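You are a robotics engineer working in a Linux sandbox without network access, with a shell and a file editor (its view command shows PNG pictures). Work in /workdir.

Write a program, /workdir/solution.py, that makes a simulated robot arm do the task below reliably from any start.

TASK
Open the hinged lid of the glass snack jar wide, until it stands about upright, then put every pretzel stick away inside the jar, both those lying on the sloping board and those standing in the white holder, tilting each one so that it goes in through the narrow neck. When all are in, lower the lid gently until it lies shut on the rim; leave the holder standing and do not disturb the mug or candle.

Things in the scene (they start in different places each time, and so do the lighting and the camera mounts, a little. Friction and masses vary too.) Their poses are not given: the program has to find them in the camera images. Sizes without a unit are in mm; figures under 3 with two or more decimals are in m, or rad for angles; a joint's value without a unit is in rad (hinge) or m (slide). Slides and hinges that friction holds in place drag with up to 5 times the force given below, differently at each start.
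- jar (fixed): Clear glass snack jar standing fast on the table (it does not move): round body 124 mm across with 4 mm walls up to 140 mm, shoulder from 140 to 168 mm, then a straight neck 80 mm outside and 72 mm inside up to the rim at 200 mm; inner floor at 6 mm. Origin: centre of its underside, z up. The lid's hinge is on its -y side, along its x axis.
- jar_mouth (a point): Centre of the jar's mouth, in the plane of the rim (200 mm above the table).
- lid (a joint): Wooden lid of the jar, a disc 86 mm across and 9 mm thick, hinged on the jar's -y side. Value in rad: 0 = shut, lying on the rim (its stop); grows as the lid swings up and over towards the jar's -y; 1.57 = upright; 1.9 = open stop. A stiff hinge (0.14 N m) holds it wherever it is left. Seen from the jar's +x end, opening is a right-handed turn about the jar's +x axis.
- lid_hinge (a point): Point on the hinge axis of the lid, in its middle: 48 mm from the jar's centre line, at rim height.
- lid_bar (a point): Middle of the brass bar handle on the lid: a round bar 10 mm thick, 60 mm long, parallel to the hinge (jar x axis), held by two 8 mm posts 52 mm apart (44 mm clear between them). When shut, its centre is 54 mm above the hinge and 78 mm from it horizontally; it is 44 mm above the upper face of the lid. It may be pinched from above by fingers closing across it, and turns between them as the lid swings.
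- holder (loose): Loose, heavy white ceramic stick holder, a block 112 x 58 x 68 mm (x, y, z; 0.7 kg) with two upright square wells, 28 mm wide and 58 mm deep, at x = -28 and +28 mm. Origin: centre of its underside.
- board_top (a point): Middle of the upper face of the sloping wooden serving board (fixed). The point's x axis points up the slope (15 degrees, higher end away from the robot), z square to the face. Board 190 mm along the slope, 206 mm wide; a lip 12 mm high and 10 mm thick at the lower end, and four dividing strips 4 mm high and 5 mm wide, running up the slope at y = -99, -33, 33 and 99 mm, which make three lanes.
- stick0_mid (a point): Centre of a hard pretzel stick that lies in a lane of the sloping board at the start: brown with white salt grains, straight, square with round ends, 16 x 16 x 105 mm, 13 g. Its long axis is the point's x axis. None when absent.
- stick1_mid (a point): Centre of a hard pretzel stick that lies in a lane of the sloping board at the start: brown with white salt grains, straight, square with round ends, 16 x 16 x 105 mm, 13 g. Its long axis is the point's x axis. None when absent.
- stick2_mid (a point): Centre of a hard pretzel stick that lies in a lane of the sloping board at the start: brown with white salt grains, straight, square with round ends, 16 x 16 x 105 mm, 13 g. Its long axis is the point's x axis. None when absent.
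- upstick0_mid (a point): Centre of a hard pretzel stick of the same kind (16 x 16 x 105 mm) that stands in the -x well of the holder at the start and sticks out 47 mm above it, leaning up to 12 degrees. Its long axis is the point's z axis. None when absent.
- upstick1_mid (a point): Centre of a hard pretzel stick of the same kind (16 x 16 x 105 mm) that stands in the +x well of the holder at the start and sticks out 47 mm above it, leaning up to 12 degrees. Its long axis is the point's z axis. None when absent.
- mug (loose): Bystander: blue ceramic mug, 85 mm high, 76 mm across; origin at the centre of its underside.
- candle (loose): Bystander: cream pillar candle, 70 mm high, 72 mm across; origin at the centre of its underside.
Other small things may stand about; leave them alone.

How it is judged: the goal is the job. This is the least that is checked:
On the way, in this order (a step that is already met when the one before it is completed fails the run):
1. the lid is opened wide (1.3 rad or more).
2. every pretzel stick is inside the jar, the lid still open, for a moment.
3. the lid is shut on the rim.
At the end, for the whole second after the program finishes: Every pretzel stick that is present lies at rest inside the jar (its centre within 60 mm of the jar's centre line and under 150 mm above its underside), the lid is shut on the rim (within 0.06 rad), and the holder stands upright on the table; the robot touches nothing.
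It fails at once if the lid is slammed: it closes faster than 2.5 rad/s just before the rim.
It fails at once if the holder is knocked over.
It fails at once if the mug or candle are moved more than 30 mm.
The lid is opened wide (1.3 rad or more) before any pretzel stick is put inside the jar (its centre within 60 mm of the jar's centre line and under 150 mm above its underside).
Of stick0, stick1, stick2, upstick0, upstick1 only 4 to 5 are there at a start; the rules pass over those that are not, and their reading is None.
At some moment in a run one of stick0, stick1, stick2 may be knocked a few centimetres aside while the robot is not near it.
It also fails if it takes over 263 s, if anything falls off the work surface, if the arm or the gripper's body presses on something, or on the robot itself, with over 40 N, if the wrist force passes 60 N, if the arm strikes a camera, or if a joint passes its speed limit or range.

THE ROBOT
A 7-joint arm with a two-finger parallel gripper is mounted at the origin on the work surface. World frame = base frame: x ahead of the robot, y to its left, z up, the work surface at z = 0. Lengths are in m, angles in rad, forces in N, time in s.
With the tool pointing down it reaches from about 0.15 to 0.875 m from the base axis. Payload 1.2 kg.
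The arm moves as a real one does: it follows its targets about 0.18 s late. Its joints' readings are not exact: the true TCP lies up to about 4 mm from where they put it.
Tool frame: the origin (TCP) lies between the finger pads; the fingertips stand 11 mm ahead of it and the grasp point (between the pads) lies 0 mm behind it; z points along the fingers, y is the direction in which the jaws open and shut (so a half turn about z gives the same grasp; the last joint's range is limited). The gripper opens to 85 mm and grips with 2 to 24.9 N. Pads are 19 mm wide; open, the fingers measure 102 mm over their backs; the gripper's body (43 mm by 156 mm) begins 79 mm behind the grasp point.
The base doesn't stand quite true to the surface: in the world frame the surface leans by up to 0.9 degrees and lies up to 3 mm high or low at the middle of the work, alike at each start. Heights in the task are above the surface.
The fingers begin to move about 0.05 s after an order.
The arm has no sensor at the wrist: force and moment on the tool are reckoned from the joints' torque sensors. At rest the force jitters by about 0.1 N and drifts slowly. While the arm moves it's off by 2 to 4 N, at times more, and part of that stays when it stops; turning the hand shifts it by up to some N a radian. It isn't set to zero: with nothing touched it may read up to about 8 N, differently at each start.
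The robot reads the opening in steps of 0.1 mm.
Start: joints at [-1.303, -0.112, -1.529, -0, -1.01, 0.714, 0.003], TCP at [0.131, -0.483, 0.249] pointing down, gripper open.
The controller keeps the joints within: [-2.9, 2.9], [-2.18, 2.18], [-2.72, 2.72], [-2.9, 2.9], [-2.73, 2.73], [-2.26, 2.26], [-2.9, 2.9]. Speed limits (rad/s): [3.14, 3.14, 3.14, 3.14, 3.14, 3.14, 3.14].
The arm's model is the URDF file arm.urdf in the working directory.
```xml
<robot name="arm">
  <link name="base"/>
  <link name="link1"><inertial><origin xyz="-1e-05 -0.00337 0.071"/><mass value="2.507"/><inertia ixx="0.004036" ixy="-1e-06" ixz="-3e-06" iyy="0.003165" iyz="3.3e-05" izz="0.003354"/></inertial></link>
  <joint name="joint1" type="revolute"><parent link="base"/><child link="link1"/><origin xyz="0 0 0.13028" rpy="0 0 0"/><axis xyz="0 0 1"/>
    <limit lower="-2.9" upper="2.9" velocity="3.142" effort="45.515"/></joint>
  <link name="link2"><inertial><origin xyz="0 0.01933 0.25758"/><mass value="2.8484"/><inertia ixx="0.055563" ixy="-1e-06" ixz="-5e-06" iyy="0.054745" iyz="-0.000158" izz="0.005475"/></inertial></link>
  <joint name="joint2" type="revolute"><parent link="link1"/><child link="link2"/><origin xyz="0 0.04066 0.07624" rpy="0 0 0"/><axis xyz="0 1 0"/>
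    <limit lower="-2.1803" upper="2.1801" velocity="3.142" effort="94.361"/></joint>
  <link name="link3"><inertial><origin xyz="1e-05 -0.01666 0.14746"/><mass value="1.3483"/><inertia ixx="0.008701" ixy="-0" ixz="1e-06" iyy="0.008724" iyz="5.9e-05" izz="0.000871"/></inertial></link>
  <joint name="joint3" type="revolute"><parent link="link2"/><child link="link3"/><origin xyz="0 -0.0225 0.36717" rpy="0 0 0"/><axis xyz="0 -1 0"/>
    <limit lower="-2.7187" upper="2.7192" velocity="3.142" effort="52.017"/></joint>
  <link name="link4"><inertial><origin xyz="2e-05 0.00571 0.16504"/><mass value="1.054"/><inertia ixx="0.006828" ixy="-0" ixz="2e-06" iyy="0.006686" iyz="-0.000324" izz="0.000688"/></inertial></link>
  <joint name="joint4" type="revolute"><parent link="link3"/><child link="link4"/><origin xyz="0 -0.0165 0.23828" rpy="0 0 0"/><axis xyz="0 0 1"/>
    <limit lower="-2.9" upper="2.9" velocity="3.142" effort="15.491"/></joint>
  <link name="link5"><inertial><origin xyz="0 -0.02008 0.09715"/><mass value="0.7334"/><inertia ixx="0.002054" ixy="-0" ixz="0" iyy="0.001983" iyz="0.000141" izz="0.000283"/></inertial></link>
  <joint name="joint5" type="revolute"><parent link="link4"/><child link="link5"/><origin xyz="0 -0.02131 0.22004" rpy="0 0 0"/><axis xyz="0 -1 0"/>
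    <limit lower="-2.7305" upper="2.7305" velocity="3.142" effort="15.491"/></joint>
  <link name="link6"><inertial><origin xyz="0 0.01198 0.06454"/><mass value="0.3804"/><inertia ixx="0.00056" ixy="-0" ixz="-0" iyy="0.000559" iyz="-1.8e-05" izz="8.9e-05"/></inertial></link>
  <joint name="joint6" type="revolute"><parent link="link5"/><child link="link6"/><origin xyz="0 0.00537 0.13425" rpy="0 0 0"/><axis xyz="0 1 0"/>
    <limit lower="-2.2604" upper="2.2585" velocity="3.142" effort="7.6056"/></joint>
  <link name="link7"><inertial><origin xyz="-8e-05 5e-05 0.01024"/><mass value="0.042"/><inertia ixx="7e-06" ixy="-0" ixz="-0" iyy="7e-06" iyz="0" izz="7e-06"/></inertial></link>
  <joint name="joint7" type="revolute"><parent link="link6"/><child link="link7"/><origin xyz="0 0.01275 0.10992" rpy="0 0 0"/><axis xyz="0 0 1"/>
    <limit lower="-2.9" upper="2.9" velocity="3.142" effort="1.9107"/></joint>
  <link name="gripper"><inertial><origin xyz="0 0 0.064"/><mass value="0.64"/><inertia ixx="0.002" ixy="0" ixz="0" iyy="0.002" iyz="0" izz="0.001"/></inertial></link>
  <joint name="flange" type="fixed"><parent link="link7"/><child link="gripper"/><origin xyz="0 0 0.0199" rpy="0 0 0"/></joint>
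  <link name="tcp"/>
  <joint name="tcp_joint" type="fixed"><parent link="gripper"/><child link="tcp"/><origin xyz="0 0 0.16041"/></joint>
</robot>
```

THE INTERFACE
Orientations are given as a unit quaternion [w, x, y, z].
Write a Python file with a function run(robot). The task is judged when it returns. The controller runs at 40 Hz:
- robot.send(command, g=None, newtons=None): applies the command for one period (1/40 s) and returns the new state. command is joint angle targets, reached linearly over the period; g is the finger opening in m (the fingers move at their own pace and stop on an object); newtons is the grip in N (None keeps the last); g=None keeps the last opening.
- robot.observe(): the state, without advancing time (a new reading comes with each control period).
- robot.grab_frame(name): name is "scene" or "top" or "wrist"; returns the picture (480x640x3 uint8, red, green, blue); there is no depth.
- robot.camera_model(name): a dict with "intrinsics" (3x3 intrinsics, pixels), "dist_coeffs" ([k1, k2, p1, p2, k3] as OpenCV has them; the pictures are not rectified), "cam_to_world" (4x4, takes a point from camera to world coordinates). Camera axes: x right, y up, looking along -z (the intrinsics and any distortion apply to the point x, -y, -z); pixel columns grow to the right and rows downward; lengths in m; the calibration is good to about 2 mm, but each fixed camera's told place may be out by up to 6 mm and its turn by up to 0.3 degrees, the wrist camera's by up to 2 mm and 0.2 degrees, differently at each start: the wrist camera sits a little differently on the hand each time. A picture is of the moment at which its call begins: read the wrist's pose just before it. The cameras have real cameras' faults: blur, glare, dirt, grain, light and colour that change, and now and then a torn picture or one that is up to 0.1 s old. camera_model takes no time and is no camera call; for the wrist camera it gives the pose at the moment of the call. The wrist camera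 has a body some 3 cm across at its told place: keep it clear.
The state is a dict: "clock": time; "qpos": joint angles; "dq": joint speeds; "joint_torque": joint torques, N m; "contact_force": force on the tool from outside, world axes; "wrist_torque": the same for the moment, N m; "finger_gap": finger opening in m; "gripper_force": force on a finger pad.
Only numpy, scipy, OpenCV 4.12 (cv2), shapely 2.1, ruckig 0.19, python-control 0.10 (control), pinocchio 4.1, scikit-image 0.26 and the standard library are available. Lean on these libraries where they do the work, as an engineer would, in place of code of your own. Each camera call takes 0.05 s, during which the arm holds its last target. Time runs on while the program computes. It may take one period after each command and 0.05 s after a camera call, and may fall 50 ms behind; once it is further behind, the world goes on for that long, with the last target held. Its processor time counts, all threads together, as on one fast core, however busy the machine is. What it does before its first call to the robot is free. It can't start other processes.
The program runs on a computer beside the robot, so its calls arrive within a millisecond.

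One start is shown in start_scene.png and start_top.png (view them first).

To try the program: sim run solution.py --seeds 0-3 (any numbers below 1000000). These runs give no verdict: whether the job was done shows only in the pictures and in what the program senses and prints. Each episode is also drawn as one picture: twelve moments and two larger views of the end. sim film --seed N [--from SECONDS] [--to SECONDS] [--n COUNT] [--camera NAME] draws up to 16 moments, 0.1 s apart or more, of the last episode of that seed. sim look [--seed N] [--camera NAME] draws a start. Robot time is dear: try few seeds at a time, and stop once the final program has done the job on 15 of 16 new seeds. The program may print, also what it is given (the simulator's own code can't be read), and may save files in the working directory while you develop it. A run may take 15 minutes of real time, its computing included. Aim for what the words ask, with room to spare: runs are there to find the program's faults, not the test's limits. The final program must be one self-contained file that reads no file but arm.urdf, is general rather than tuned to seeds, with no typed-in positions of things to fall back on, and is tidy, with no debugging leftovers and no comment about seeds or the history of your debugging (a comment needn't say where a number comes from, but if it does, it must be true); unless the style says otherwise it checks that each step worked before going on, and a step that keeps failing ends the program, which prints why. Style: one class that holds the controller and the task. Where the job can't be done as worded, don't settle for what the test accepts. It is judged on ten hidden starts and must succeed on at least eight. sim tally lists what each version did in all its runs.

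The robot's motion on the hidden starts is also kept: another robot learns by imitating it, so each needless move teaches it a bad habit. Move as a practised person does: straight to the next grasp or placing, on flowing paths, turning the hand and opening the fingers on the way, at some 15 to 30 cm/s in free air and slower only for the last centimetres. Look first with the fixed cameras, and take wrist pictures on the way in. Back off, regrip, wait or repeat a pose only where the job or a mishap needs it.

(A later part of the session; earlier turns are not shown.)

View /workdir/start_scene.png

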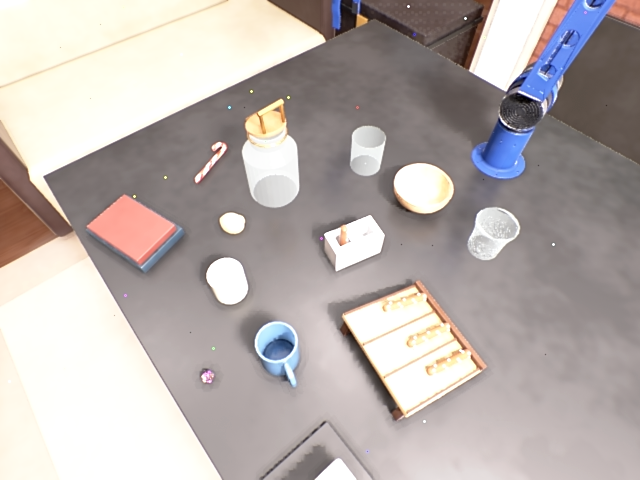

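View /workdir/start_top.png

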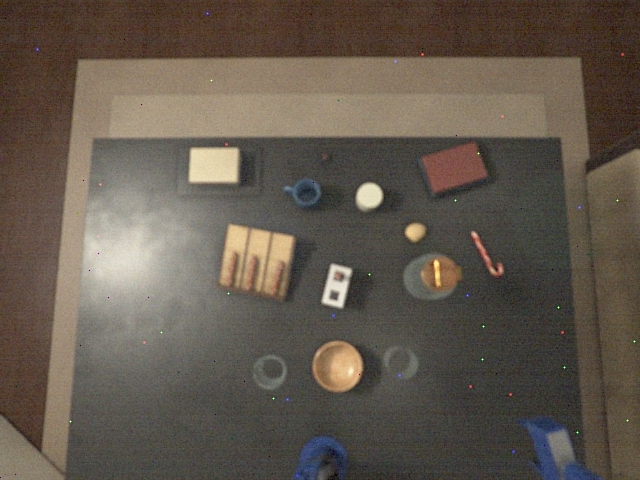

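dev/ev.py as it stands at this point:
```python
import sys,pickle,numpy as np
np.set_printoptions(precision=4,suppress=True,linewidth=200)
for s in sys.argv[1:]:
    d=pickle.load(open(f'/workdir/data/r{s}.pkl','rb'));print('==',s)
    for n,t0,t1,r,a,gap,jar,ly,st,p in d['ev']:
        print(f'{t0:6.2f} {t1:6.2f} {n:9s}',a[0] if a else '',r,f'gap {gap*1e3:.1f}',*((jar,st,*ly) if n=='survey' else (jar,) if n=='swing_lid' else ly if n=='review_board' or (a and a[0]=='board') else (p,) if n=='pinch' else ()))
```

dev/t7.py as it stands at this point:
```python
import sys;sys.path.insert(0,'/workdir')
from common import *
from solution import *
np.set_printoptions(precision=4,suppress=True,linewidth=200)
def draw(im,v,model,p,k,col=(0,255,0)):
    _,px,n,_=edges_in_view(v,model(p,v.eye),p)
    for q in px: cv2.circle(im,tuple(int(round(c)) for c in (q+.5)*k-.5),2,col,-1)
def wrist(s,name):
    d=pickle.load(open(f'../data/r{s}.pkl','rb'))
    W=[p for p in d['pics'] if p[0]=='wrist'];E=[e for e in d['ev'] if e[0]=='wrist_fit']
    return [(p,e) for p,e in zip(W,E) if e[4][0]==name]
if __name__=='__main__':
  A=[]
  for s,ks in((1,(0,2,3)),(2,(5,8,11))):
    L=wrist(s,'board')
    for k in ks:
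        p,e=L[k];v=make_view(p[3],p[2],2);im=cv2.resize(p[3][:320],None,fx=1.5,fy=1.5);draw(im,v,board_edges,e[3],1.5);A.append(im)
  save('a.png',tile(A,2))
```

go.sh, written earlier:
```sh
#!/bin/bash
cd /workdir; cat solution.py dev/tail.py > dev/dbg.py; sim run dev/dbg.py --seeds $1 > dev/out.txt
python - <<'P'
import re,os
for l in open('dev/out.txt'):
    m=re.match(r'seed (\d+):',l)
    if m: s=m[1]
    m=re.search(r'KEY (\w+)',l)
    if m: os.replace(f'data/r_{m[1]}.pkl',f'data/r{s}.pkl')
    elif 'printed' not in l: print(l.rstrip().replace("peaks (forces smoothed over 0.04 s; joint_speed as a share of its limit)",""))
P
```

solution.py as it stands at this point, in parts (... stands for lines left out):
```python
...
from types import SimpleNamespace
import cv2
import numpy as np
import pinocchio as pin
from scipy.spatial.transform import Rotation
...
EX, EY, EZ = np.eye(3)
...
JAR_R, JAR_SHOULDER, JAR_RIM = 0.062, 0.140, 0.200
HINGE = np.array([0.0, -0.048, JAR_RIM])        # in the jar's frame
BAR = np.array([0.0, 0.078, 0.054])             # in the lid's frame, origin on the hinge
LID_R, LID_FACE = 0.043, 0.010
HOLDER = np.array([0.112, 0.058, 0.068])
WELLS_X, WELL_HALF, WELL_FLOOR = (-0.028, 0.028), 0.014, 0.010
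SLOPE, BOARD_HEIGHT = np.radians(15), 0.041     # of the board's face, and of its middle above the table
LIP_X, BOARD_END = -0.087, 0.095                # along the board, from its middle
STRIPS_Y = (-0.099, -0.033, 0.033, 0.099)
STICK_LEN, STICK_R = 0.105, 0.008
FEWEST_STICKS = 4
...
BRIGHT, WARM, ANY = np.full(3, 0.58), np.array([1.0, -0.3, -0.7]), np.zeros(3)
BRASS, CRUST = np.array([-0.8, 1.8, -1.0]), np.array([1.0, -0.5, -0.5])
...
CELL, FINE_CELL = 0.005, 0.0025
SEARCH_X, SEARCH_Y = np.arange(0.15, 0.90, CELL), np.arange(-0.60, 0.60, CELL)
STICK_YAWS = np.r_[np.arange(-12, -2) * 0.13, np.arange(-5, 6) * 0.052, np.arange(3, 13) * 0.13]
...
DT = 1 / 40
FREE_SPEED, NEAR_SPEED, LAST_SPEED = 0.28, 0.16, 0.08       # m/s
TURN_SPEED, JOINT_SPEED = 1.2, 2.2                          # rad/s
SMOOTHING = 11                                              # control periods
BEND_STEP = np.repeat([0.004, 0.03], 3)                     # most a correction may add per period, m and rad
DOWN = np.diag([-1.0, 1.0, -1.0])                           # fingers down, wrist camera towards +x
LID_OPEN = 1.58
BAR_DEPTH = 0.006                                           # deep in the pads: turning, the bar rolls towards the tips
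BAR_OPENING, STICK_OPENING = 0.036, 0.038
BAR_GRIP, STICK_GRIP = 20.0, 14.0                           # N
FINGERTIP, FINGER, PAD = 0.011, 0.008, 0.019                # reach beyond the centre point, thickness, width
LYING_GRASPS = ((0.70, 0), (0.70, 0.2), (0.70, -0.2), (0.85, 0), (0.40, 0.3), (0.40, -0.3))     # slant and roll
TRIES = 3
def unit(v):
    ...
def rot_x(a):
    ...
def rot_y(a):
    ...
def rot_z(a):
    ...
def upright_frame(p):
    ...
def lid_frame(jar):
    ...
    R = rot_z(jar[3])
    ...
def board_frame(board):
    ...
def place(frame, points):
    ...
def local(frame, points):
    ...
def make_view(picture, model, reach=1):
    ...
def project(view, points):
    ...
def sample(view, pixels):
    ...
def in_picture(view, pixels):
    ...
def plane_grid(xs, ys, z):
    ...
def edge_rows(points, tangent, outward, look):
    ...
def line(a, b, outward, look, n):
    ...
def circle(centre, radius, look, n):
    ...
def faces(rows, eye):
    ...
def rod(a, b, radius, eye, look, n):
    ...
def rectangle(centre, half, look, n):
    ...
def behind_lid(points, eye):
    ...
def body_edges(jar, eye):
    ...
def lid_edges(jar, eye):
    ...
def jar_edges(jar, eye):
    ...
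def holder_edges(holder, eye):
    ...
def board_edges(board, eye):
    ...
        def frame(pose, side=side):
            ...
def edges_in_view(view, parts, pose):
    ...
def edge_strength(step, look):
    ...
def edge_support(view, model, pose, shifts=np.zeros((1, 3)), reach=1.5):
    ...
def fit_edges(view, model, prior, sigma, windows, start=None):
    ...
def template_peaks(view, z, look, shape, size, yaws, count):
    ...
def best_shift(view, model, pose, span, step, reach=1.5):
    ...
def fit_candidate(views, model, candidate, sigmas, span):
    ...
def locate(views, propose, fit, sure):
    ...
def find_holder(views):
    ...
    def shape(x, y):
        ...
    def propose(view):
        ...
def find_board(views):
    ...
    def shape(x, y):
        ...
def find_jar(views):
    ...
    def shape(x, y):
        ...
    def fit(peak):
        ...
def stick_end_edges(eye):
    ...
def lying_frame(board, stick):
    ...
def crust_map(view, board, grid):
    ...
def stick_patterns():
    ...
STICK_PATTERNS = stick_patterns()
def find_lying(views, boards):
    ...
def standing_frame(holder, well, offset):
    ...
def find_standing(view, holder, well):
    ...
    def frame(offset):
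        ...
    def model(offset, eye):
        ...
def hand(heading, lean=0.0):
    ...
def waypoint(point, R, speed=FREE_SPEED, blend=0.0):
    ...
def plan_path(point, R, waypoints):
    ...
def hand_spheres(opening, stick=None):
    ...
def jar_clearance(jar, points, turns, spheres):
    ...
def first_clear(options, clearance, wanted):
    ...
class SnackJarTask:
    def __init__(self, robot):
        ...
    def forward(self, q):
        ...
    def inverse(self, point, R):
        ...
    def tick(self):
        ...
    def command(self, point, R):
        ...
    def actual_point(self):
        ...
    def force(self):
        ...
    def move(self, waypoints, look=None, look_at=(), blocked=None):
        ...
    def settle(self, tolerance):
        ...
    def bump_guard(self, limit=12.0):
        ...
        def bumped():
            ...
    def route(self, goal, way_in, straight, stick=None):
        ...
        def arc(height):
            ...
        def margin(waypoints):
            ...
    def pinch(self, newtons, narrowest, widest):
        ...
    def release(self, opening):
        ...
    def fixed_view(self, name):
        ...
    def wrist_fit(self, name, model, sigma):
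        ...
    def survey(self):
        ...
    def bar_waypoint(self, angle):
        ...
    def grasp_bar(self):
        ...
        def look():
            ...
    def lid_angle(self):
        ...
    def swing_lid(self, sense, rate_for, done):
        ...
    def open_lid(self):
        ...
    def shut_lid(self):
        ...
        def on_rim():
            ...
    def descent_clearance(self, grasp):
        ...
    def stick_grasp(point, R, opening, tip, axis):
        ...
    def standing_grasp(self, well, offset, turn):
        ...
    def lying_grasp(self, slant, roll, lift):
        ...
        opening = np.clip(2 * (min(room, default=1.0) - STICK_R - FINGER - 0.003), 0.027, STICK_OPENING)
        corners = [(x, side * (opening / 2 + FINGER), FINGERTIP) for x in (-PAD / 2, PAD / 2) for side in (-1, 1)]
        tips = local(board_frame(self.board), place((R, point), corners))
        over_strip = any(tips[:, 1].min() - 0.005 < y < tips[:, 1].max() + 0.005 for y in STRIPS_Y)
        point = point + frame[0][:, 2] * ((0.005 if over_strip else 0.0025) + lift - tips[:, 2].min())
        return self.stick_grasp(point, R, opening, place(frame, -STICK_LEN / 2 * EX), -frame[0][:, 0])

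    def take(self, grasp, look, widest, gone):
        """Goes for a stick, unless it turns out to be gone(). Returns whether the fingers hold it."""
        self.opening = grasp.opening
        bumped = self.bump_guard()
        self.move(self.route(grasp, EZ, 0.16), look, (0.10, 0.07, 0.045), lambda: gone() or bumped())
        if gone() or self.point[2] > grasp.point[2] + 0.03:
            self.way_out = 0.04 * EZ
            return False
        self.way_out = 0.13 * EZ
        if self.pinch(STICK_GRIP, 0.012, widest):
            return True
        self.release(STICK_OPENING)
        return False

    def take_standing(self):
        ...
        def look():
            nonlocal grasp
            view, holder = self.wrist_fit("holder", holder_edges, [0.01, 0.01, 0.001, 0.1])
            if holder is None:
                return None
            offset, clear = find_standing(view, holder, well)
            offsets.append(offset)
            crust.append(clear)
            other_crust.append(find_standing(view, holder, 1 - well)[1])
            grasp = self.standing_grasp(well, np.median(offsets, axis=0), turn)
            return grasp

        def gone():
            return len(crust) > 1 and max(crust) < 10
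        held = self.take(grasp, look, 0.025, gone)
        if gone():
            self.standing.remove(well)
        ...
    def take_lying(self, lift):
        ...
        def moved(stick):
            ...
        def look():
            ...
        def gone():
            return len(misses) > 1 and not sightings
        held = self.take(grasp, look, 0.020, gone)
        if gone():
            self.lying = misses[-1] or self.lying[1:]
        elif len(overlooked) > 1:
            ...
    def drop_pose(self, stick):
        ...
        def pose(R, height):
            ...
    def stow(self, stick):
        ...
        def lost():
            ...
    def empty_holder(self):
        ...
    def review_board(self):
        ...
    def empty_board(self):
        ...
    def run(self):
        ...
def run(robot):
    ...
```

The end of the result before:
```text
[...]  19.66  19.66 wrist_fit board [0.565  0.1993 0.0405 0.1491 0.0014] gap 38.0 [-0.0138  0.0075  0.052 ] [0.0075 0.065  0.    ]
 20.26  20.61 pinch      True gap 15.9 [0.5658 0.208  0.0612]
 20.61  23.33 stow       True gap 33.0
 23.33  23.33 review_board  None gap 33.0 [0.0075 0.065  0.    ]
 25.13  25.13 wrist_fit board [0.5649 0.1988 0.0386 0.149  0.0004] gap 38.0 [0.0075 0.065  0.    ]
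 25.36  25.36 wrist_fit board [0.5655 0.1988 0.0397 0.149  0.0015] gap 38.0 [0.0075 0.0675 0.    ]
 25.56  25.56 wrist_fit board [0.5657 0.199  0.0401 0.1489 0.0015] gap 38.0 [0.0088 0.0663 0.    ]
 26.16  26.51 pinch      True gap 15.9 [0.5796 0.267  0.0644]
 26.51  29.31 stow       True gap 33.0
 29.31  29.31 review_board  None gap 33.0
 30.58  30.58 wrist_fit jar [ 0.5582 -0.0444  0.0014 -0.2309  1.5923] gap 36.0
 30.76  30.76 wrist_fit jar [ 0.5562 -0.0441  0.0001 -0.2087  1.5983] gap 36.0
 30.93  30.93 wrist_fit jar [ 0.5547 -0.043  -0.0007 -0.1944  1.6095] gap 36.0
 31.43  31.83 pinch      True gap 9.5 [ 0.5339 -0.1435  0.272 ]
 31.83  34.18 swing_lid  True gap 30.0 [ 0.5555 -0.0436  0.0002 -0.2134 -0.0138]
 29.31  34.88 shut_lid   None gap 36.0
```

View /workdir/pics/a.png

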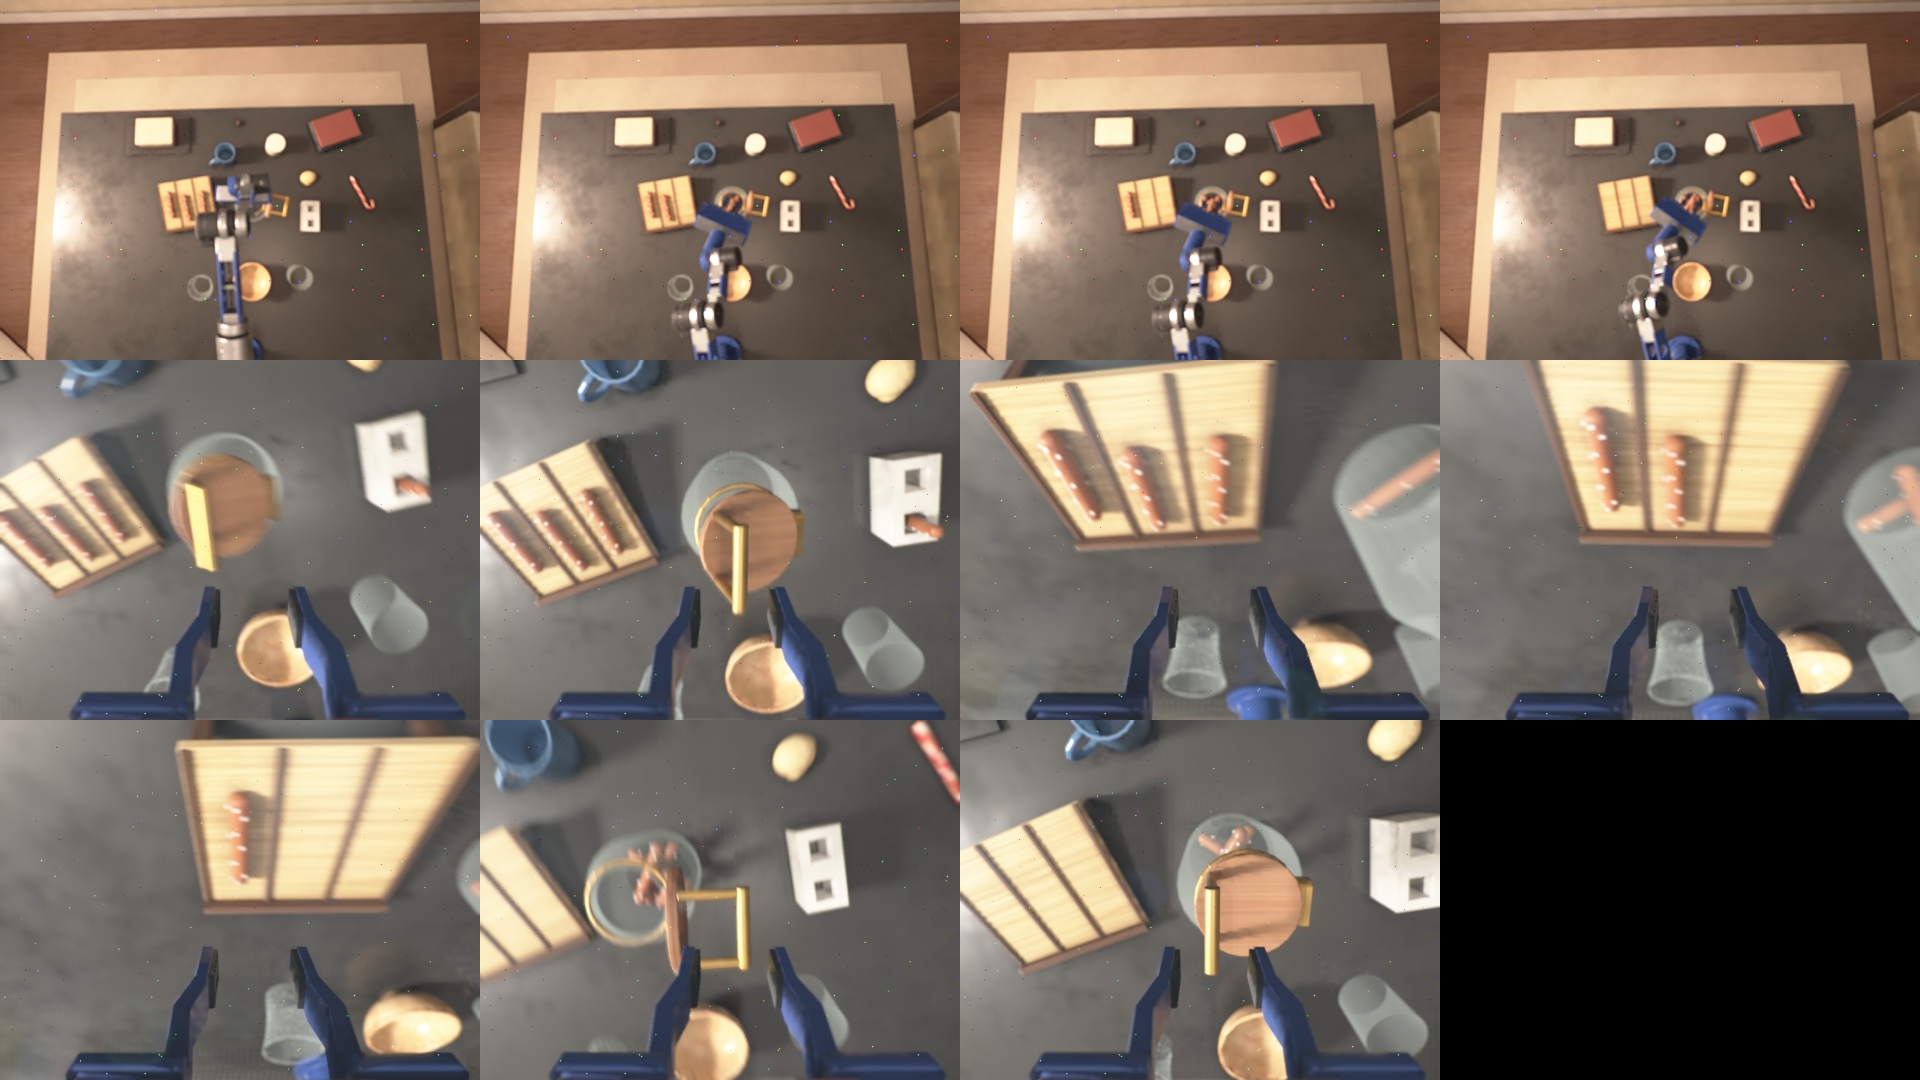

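```bash
cd /workdir && awk 'length>125' solution.py; python -m pyflakes solution.py 2>/dev/null; sim run solution.py --seeds 300-307 2>&1 | grep -v printed: | sed 's/peaks (.*limit)//'
```

```text
seed 300: ran (36.91 s, 0.36 s of it while the program computed)
  : {'wrist_N': 14.1, 'joint_speed': 0.42}
    Done: 4 sticks seen at the start, 4 put into the jar, lid shut.
seed 301: ran (39.89 s, 0.22 s of it while the program computed)
  : {'wrist_N': 16.46, 'joint_speed': 0.36}
    Done: 4 sticks seen at the start, 4 put into the jar, lid shut.
seed 302: ran (45.54 s, 0.37 s of it while the program computed)
  : {'wrist_N': 20.39, 'joint_speed': 0.37}
    Done: 5 sticks seen at the start, 5 put into the jar, lid shut.
seed 303: ran (45.23 s, 0.23 s of it while the program computed)
  : {'wrist_N': 14.86, 'joint_speed': 0.42}
    Done: 5 sticks seen at the start, 5 put into the jar, lid shut.
seed 304: ran (35.61 s, 0.26 s of it while the program computed)
  : {'wrist_N': 17.61, 'joint_speed': 0.39}
    Done: 4 sticks seen at the start, 4 put into the jar, lid shut.
seed 305: ran (45.53 s, 0.17 s of it while the program computed)
  : {'wrist_N': 15.8, 'joint_speed': 0.37}
    Done: 5 sticks seen at the start, 5 put into the jar, lid shut.
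seed 306: ran (29.78 s, 0.28 s of it while the program computed)
  : {'wrist_N': 12.22, 'joint_speed': 0.34}
    Stopped: only 3 sticks are in the jar, and no more can be found
seed 307: ran (43.03 s, 0.36 s of it while the program computed)
  : {'wrist_N': 18.02, 'joint_speed': 0.38}
    Done: 5 sticks seen at the start, 5 put into the jar, lid shut.
seed 300 drawn, picture: /workdir/pics/film_113_300.png
seed 301 drawn, picture: /workdir/pics/film_113_301.png
seed 302 drawn, picture: /workdir/pics/film_113_302.png
seed 303 drawn, picture: /workdir/pics/film_113_303.png
seed 304 drawn, picture: /workdir/pics/film_113_304.png
seed 305 drawn, picture: /workdir/pics/film_113_305.png
seed 306 drawn, picture: /workdir/pics/film_113_306.png
seed 307 drawn, picture: /workdir/pics/film_113_307.png
8 run
```

View /workdir/pics/film_113_306.png

```bash
cd /workdir && dev/go.sh 306; python dev/ev.py 306
```

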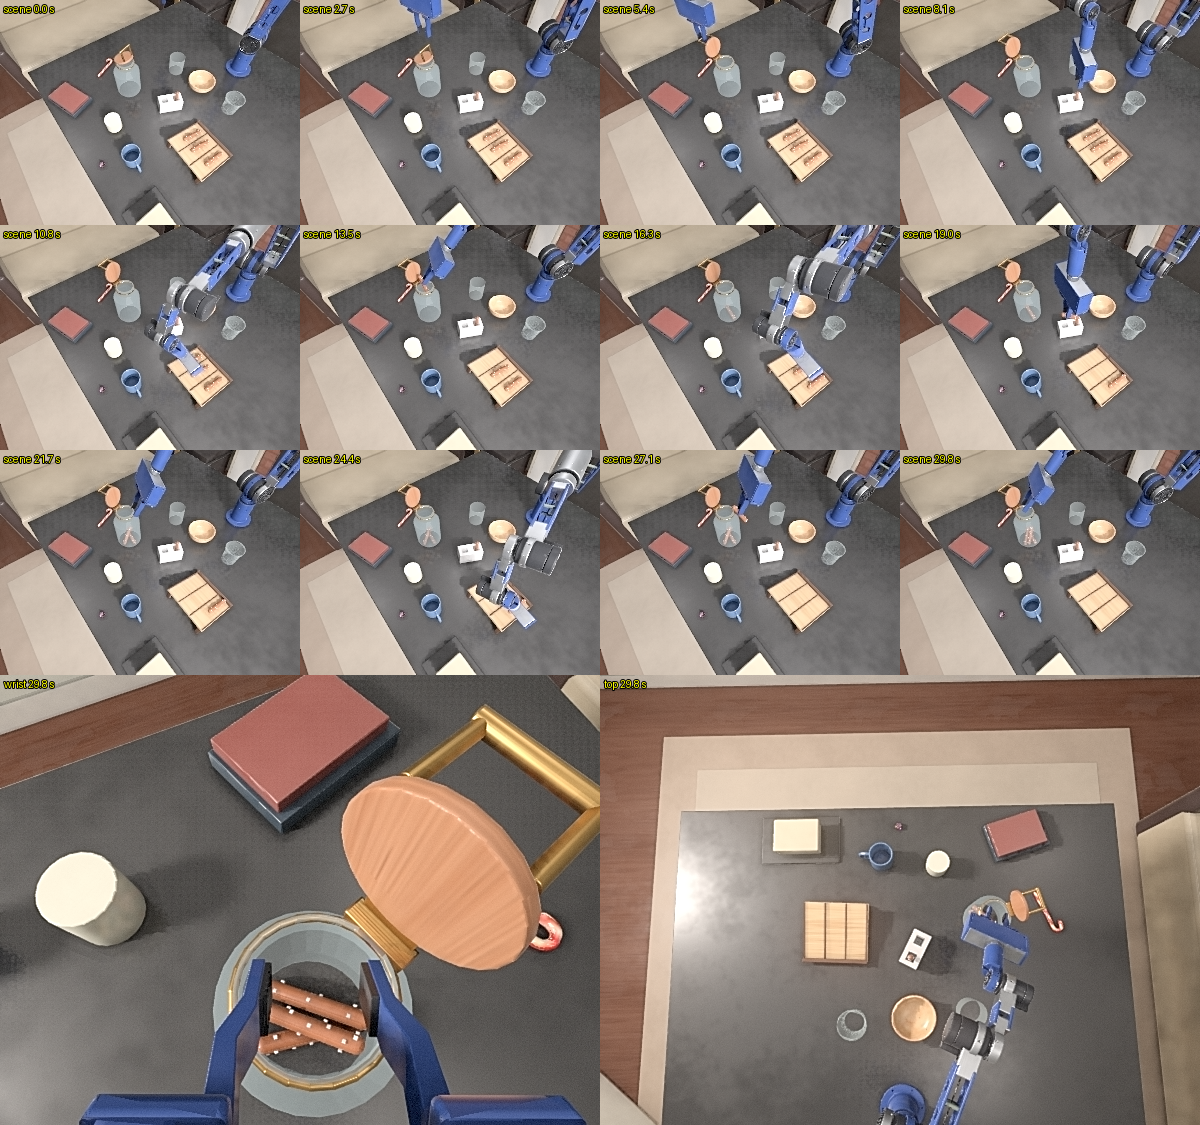

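```text
seed 306: ran (30.08 s, 0.43 s of it while the program computed)
  : {'wrist_N': 17.78, 'joint_speed': 0.34}
    Stopped: only 3 sticks are in the jar, and no more can be found
seed 306 drawn, picture: /workdir/pics/film_114_306.png
1 run
== 306
  0.00   0.00 survey     None gap 84.6 [ 0.5732 -0.2809 -0.0003  0.29    0.1985] [0] [-0.01  0.07  0.  ] [-0.01   -0.0575 -0.052 ] [-0.0025 -0.0025 -0.052 ]
  2.71   2.71 wrist_fit jar [ 0.5766 -0.2666 -0.0013  0.2956  0.2283] gap 36.0
  2.86   2.86 wrist_fit jar [ 0.5752 -0.2675 -0.0002  0.3065  0.2655] gap 36.0
  3.06   3.06 wrist_fit jar [ 0.5744 -0.2685 -0.0016  0.2872  0.2924] gap 36.0
  3.56   3.93 pinch      True gap 9.5 [ 0.5714 -0.255   0.2652]
  3.93   5.61 swing_lid  True gap 29.8 [ 0.5752 -0.2675 -0.0013  0.2956  1.5521]
  0.00   5.61 open_lid   None gap 29.8
  7.68   7.68 wrist_fit holder [ 0.4825 -0.0464  0.0002 -0.4726] gap 38.0
  7.88   7.88 wrist_fit holder [ 0.4825 -0.0464  0.0003 -0.4746] gap 38.0
  7.98   7.98 review_board  None gap 38.0 [-0.01   -0.0575 -0.052 ] [-0.0025 -0.0025 -0.052 ] [-0.01  0.07  0.  ]
  9.31   9.31 wrist_fit board [ 0.5388  0.2024  0.0409 -0.0405  0.0012] gap 38.0 [-0.01   -0.0575 -0.052 ] [-0.0025 -0.0025 -0.052 ] [-0.01  0.07  0.  ]
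  9.51   9.51 wrist_fit board [ 0.5388  0.2017  0.0422 -0.0438  0.0018] gap 38.0 [-0.0125 -0.055  -0.052 ] [-0.0025 -0.0025 -0.052 ] [-0.01  0.07  0.  ]
  9.71   9.71 wrist_fit board [ 0.5389  0.2016  0.0424 -0.0445  0.0016] gap 38.0 [-0.01  -0.055 -0.052] [-0.0025 -0.0025 -0.052 ] [-0.01  0.07  0.  ]
 10.33  10.68 pinch      True gap 15.8 [0.5434 0.1454 0.0643]
 10.68  13.81 stow       True gap 32.9
 13.81  13.81 review_board  None gap 32.9 [-0.0025 -0.0025 -0.052 ] [-0.01    0.0675 -0.052 ]
 16.16  16.16 wrist_fit board [ 0.5387  0.202   0.0401 -0.0429  0.0004] gap 38.0 [-0.0025 -0.0025 -0.052 ] [-0.01    0.0675 -0.052 ]
 16.36  16.36 wrist_fit board [ 0.5391  0.2017  0.0417 -0.0441  0.0018] gap 38.0 [-0.015  -0.0025 -0.052 ] [-0.01    0.0675 -0.052 ]
 16.58  16.58 wrist_fit board [ 0.539   0.2018  0.0416 -0.0445  0.0019] gap 38.0 [-0.015  -0.0025 -0.052 ] [-0.01    0.0675 -0.052 ]
 17.18  17.53 pinch      True gap 15.8 [0.5385 0.1982 0.0618]
 17.53  20.86 stow       True gap 32.9
 20.86  20.86 review_board  None gap 32.9 [-0.0325  0.07    0.    ]
 23.48  23.48 wrist_fit board [ 0.54    0.2027  0.0406 -0.043   0.0012] gap 38.0 [-0.0325  0.07    0.    ]
 23.68  23.68 wrist_fit board [ 0.5379  0.2011  0.0387 -0.0439  0.001 ] gap 38.0 [-0.0275  0.0675 -0.052 ]
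 23.91  23.91 wrist_fit board [ 0.5389  0.2016  0.0406 -0.0416  0.0014] gap 38.0 [-0.0287  0.0688 -0.052 ]
 24.51  24.86 pinch      True gap 15.9 [0.5296 0.2712 0.0578]
 24.86  28.43 stow       True gap 33.0
 28.43  28.43 review_board  None gap 33.0
```

```bash
cd /workdir/dev && cat > g6.py <<'E'
from t7 import *
import glob,re
A=[]
for s in [306,203,0,2,3,4,5,6,7,8,17,21,27,29,31,44]:
    for p,e in wrist(s,'holder'):
        if e[3] is None: continue
        v=make_view(p[3],p[2],2);h=e[3]
        R=[find_standing(v,h,w) for w in(0,1)]
        print(s,[(np.round(o*1e3,1),round(c)) for o,c in R])
        if s==306:
            c=project(v,h[:3]+[0,0,.08]).astype(int); im=cv2.resize(p[3],None,fx=3,fy=3)
            for w in (0,1):
                fr=lambda o:standing_frame(h,w,o)
                draw(im,v,lambda o,eye:[(fr,stick_end_edges(local(fr(o),eye)))],R[w][0],3)
            draw(im,v,holder_edges,h,3,(0,0,255))
            A.append(cv2.getRectSubPix(im,(800,900),tuple(map(float,c*3))))
save('a.png',tile(A,2))
E
python g6.py
```

View /workdir/pics/a.png

```text
306 [(array([-0.4,  1.4]), 7), (array([  5.5, -17.9]), 0)]
306 [(array([-0.9,  1.5]), 3), (array([  4.4, -16.4]), 1)]
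203 [(array([ 1.4, -1.2]), 55), (array([-0.5,  5.4]), -4)]
203 [(array([ 1.2, -1.1]), 49), (array([ 8.3, 17.5]), 0)]
203 [(array([ 0.1, -1.1]), 45), (array([-0.6,  5.4]), -4)]
0 [(array([ 2.9, -0.3]), 72), (array([4., 0.]), 24)]
0 [(array([2.4, 2.6]), 67), (array([1.2, 1.3]), 42)]
0 [(array([2.6, 2.8]), 24), (array([1.1, 1.8]), 14)]
0 [(array([16.8, -2.8]), 4), (array([3.3, 1. ]), 36)]
0 [(array([4.2, 3.7]), 0), (array([3.2, 1.3]), 16)]
0 [(array([16.7,  5.4]), 5), (array([2.8, 1.5]), 20)]
2 [(array([2.4, 0.1]), 14), (array([-1. , -0.9]), 31)]
2 [(array([2.9, 0.3]), 9), (array([-0.8, -1.3]), 24)]
2 [(array([2.5, 0.1]), 1), (array([-1. , -1.4]), 28)]
2 [(array([  1.3, -17.1]), 0), (array([-0.2, -1.4]), -1)]
2 [(array([  4.7, -16.5]), -1), (array([-0.3, -1.1]), 2)]
2 [(array([ 8.1, 16.6]), -4), (array([-1.2, -1.2]), -6)]
3 [(array([1.6, 0. ]), 66), (array([1.3, 0. ]), 85)]
3 [(array([ 2.3, -0. ]), 70), (array([1.1, 0.2]), 89)]
3 [(array([ 1.5, -0.1]), 52), (array([ 1. , -0.1]), 82)]
3 [(array([14.6, -5.1]), 6), (array([ 1.7, -0.3]), 65)]
3 [(array([17.5,  6.3]), 6), (array([ 1.8, -0.6]), 61)]
3 [(array([18.6,  5.9]), 8), (array([ 1.8, -0.4]), 54)]
4 [(array([ 1.7, -0. ]), 56), (array([-4.1, 16. ]), 0)]
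4 [(array([2.4, 0.4]), 55), (array([-2. , 14.1]), 0)]
4 [(array([2.2, 0.3]), 51), (array([ 6., -2.]), 0)]
6 [(array([ 1.5, -1.7]), 31), (array([0.9, 0.7]), 54)]
6 [(array([ 1.5, -1.4]), 39), (array([0.9, 0.6]), 52)]
6 [(array([ 1.1, -1.4]), 40), (array([0.5, 0.3]), 61)]
6 [(array([15. , -4.1]), 5), (array([0.9, 0.8]), 13)]
6 [(array([17.6, -2.7]), 5), (array([1.4, 0.6]), 30)]
6 [(array([16.9, -1.6]), 6), (array([1.7, 0.7]), 33)]
7 [(array([2.9, 0.7]), 71), (array([-0.3,  0. ]), 69)]
7 [(array([2.1, 0.2]), 47), (array([1.2, 0.2]), 52)]
7 [(array([ 1.5, -0.2]), 42), (array([ 1.2, -0. ]), 49)]
7 [(array([  4.7, -15.9]), -4), (array([2.8, 0.5]), 63)]
7 [(array([ 8.3, 15.9]), -4), (array([2.1, 0.3]), 64)]
7 [(array([12.,  5.]), -3), (array([ 1.8, -0. ]), 58)]
8 [(array([ 1.9, -1.1]), 38), (array([-0.4,  1.7]), 59)]
8 [(array([ 0.3, -0.3]), 46), (array([0.6, 0.3]), 59)]
8 [(array([-0.7, -0.6]), 29), (array([0.2, 0.4]), 45)]
8 [(array([15. , -3.7]), 5), (array([1.4, 0.5]), 67)]
8 [(array([17.5, -3.5]), 6), (array([1.1, 0.4]), 66)]
8 [(array([ 7.6, 18.2]), 1), (array([0.3, 0.7]), 23)]
17 [(array([ 2.2, -0.1]), 68), (array([ 2.4, -0.3]), 82)]
17 [(array([ 2.5, -0.2]), 69), (array([ 1.9, -0.4]), 89)]
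17 [(array([ 2.2, -0.2]), 56), (array([ 1.5, -0.4]), 81)]
17 [(array([16.2,  6. ]), 26), (array([ 3.1, -0.5]), 91)]
17 [(array([18. , -3.7]), 18), (array([ 2.5, -0.5]), 74)]
17 [(array([20.2, -3.2]), 15), (array([ 2. , -0.4]), 68)]
27 [(array([ 2.2, -1. ]), 48), (array([-1. ,  0.4]), 63)]
27 [(array([ 2.4, -1.1]), 42), (array([-1. ,  0.5]), 63)]
27 [(array([ 2.6, -1.5]), 29), (array([-1. , -0.4]), 61)]
27 [(array([ 0.9, 16. ]), 1), (array([-0.2,  3. ]), 33)]
27 [(array([1.1, 5.5]), 0), (array([0.3, 0.3]), 32)]
27 [(array([ 6.6, -2.8]), 2), (array([-0.4,  0.4]), 26)]
31 [(array([3.1, 0.8]), 79), (array([1.3, 1.8]), 89)]
31 [(array([3.3, 0.7]), 56), (array([1.4, 1.8]), 76)]
31 [(array([3.1, 0.4]), 46), (array([0.9, 1.2]), 51)]
31 [(array([14.2,  6.3]), 5), (array([1.7, 1.9]), 62)]
31 [(array([17.2, -3.8]), 5), (array([1.6, 1.8]), 51)]
31 [(array([ 6.3, 16.5]), 3), (array([1.5, 1.6]), 37)]
44 [(array([0.8, 1.8]), 50), (array([ 2.4, -0.8]), 58)]
44 [(array([0.7, 2.1]), 46), (array([ 2.2, -0.8]), 58)]
44 [(array([-0.,  2.]), 44), (array([ 1.7, -0.6]), 56)]
44 [(array([12.5,  6.5]), 3), (array([ 2.3, -0.7]), 61)]
44 [(array([1.6, 6.1]), 2), (array([ 2.7, -0.8]), 54)]
44 [(array([ 7.1, 12.6]), 1), (array([ 2. , -0.9]), 50)]
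```

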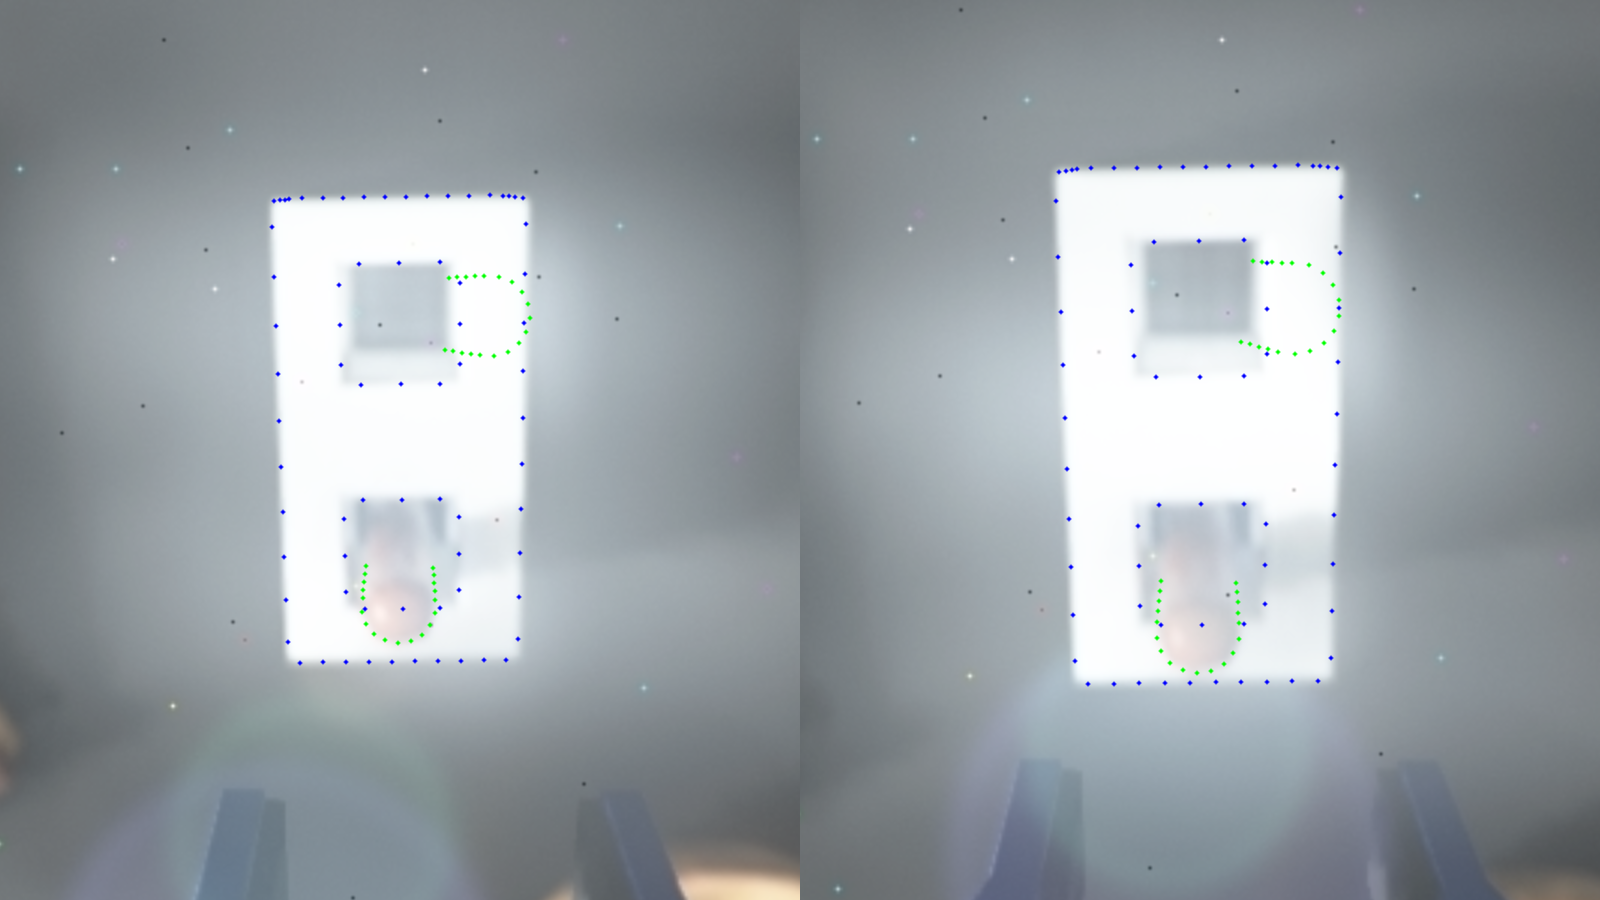

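```bash
cd /workdir && python - <<'E'
s=open('solution.py').read()
def rep(a,b):
    global s
    assert s.count(a)==1,a
    s=s.replace(a,b)
rep('''    def take(self, grasp, look, widest, gone):
        """Goes for a stick, unless it turns out to be gone(). Returns whether the fingers hold it."""
''','''    def take(self, grasp, look, widest, gone=lambda: False):
        """Goes for a stick, unless it turns out to have gone() elsewhere. Returns whether the fingers hold it.

        Glare can bleach a stick out of the wrist pictures, so only the fingers can tell that a place is empty.
        """
''')
rep('''            offsets.append(offset)
            crust.append(clear)
''','''            if np.linalg.norm(offset) < WELL_HALF:      # a stick cannot lean further
                offsets.append(offset)
            crust.append(clear)
''')
rep('''            grasp = self.standing_grasp(well, np.median(offsets, axis=0), turn)
            return grasp

        def gone():
            return len(crust) > 1 and max(crust) < 10
        held = self.take(grasp, look, 0.025, gone)
        if gone():
''','''            grasp = self.standing_grasp(well, np.median(offsets or [np.zeros(2)], axis=0), turn)
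            return grasp
        held = self.take(grasp, look, 0.025)
        if not held and len(crust) > 1 and max(crust) < 10:
''')
rep('''            return len(misses) > 1 and not sightings
        held = self.take(grasp, look, 0.020, gone)
        if gone():
            self.lying = misses[-1] or self.lying[1:]
''','''            return not sightings and sum(len(sticks) >= len(self.lying) for sticks in misses) > 1
        held = self.take(grasp, look, 0.020, gone)
        if not held and not sightings and len(misses) > 1:
            self.lying = max(misses + [self.lying[1:]], key=len)
''')
open('solution.py','w').write(s)
E
cat > dev/g7.py <<'E'
from t7 import *
for s in [306,203,0,2,3,4,5,6,7,8,17,21,27,29,31,44]:
    o=[]
    for p,e in wrist(s,'board'):
        if e[3] is None: o.append('nofit');continue
        o.append(','.join(str(round(x)) for x in find_lying([make_view(p[3],p[2],2)],[e[3]])[1]))
    print(s,' | '.join(o))
E
cd dev; python g7.py; cd ..; sim run solution.py --seeds 306 | grep -v printed:
```

```text
306 38,35,32 | 39,35,32 | 39,35,29 | 43,41 | 41,36 | 34,33 | 44 | 45 | 40
203 47,44,39 | 47,43,38 | 47,42,36 | 50,46 | 47,41 | 44,42 | 48 | 47 | 46
0 35,25,10 | 36,21 | 25,18 | 37 | 23 | 25
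2 44,40,33 | 44,38,29 | 46,38,25 | 43,40 | 39,34 | 40,32 | 43 | 41 | 46
3 29,26 | 36,33 | 42,37 | 40,34 | 40,16 | 38 | 38 | 36
4 39,39,35 | 40,37,31 | 40,35 | 42,39 | 42,34 | 41,34 | 44 | 43 | 42
5 
6 31,30,20 | 30,29 | 29,29 | 33,26 | 28,23 | 21,20 | 20 | 27 | 16
7 36,33,32 | 31,29,25 | 32,27,17 | 33,32 | 27,26 | 24,24 | 41 | 30 | 30
8 30,29 | 27,26 | 25,22 | 43 | 43 | 39
17 32,29 | 31,26 | 33,13 | 29 | 43 | 22
21 
27 42,38,37 | 43,35,33 | 37,30,27 | 43,40 | 41,36 | 38,36 | 44 | 44 | 44
29 
31 38,38,36 | 38,37,35 | 36,34,34 | 40,36 | 37,33 | 34,31 | 36 | 36 | 34
44 41,36 | 37,33 | 34,31 | 34 | 32 | 29
seed 306: ran (39.58 s, 0.28 s of it while the program computed)
  peaks (forces smoothed over 0.04 s; joint_speed as a share of its limit): {'wrist_N': 14.51, 'joint_speed': 0.38}
    Done: 4 sticks seen at the start, 4 put into the jar, lid shut.
seed 306 drawn, picture: /workdir/pics/film_115_306.png
1 run
```

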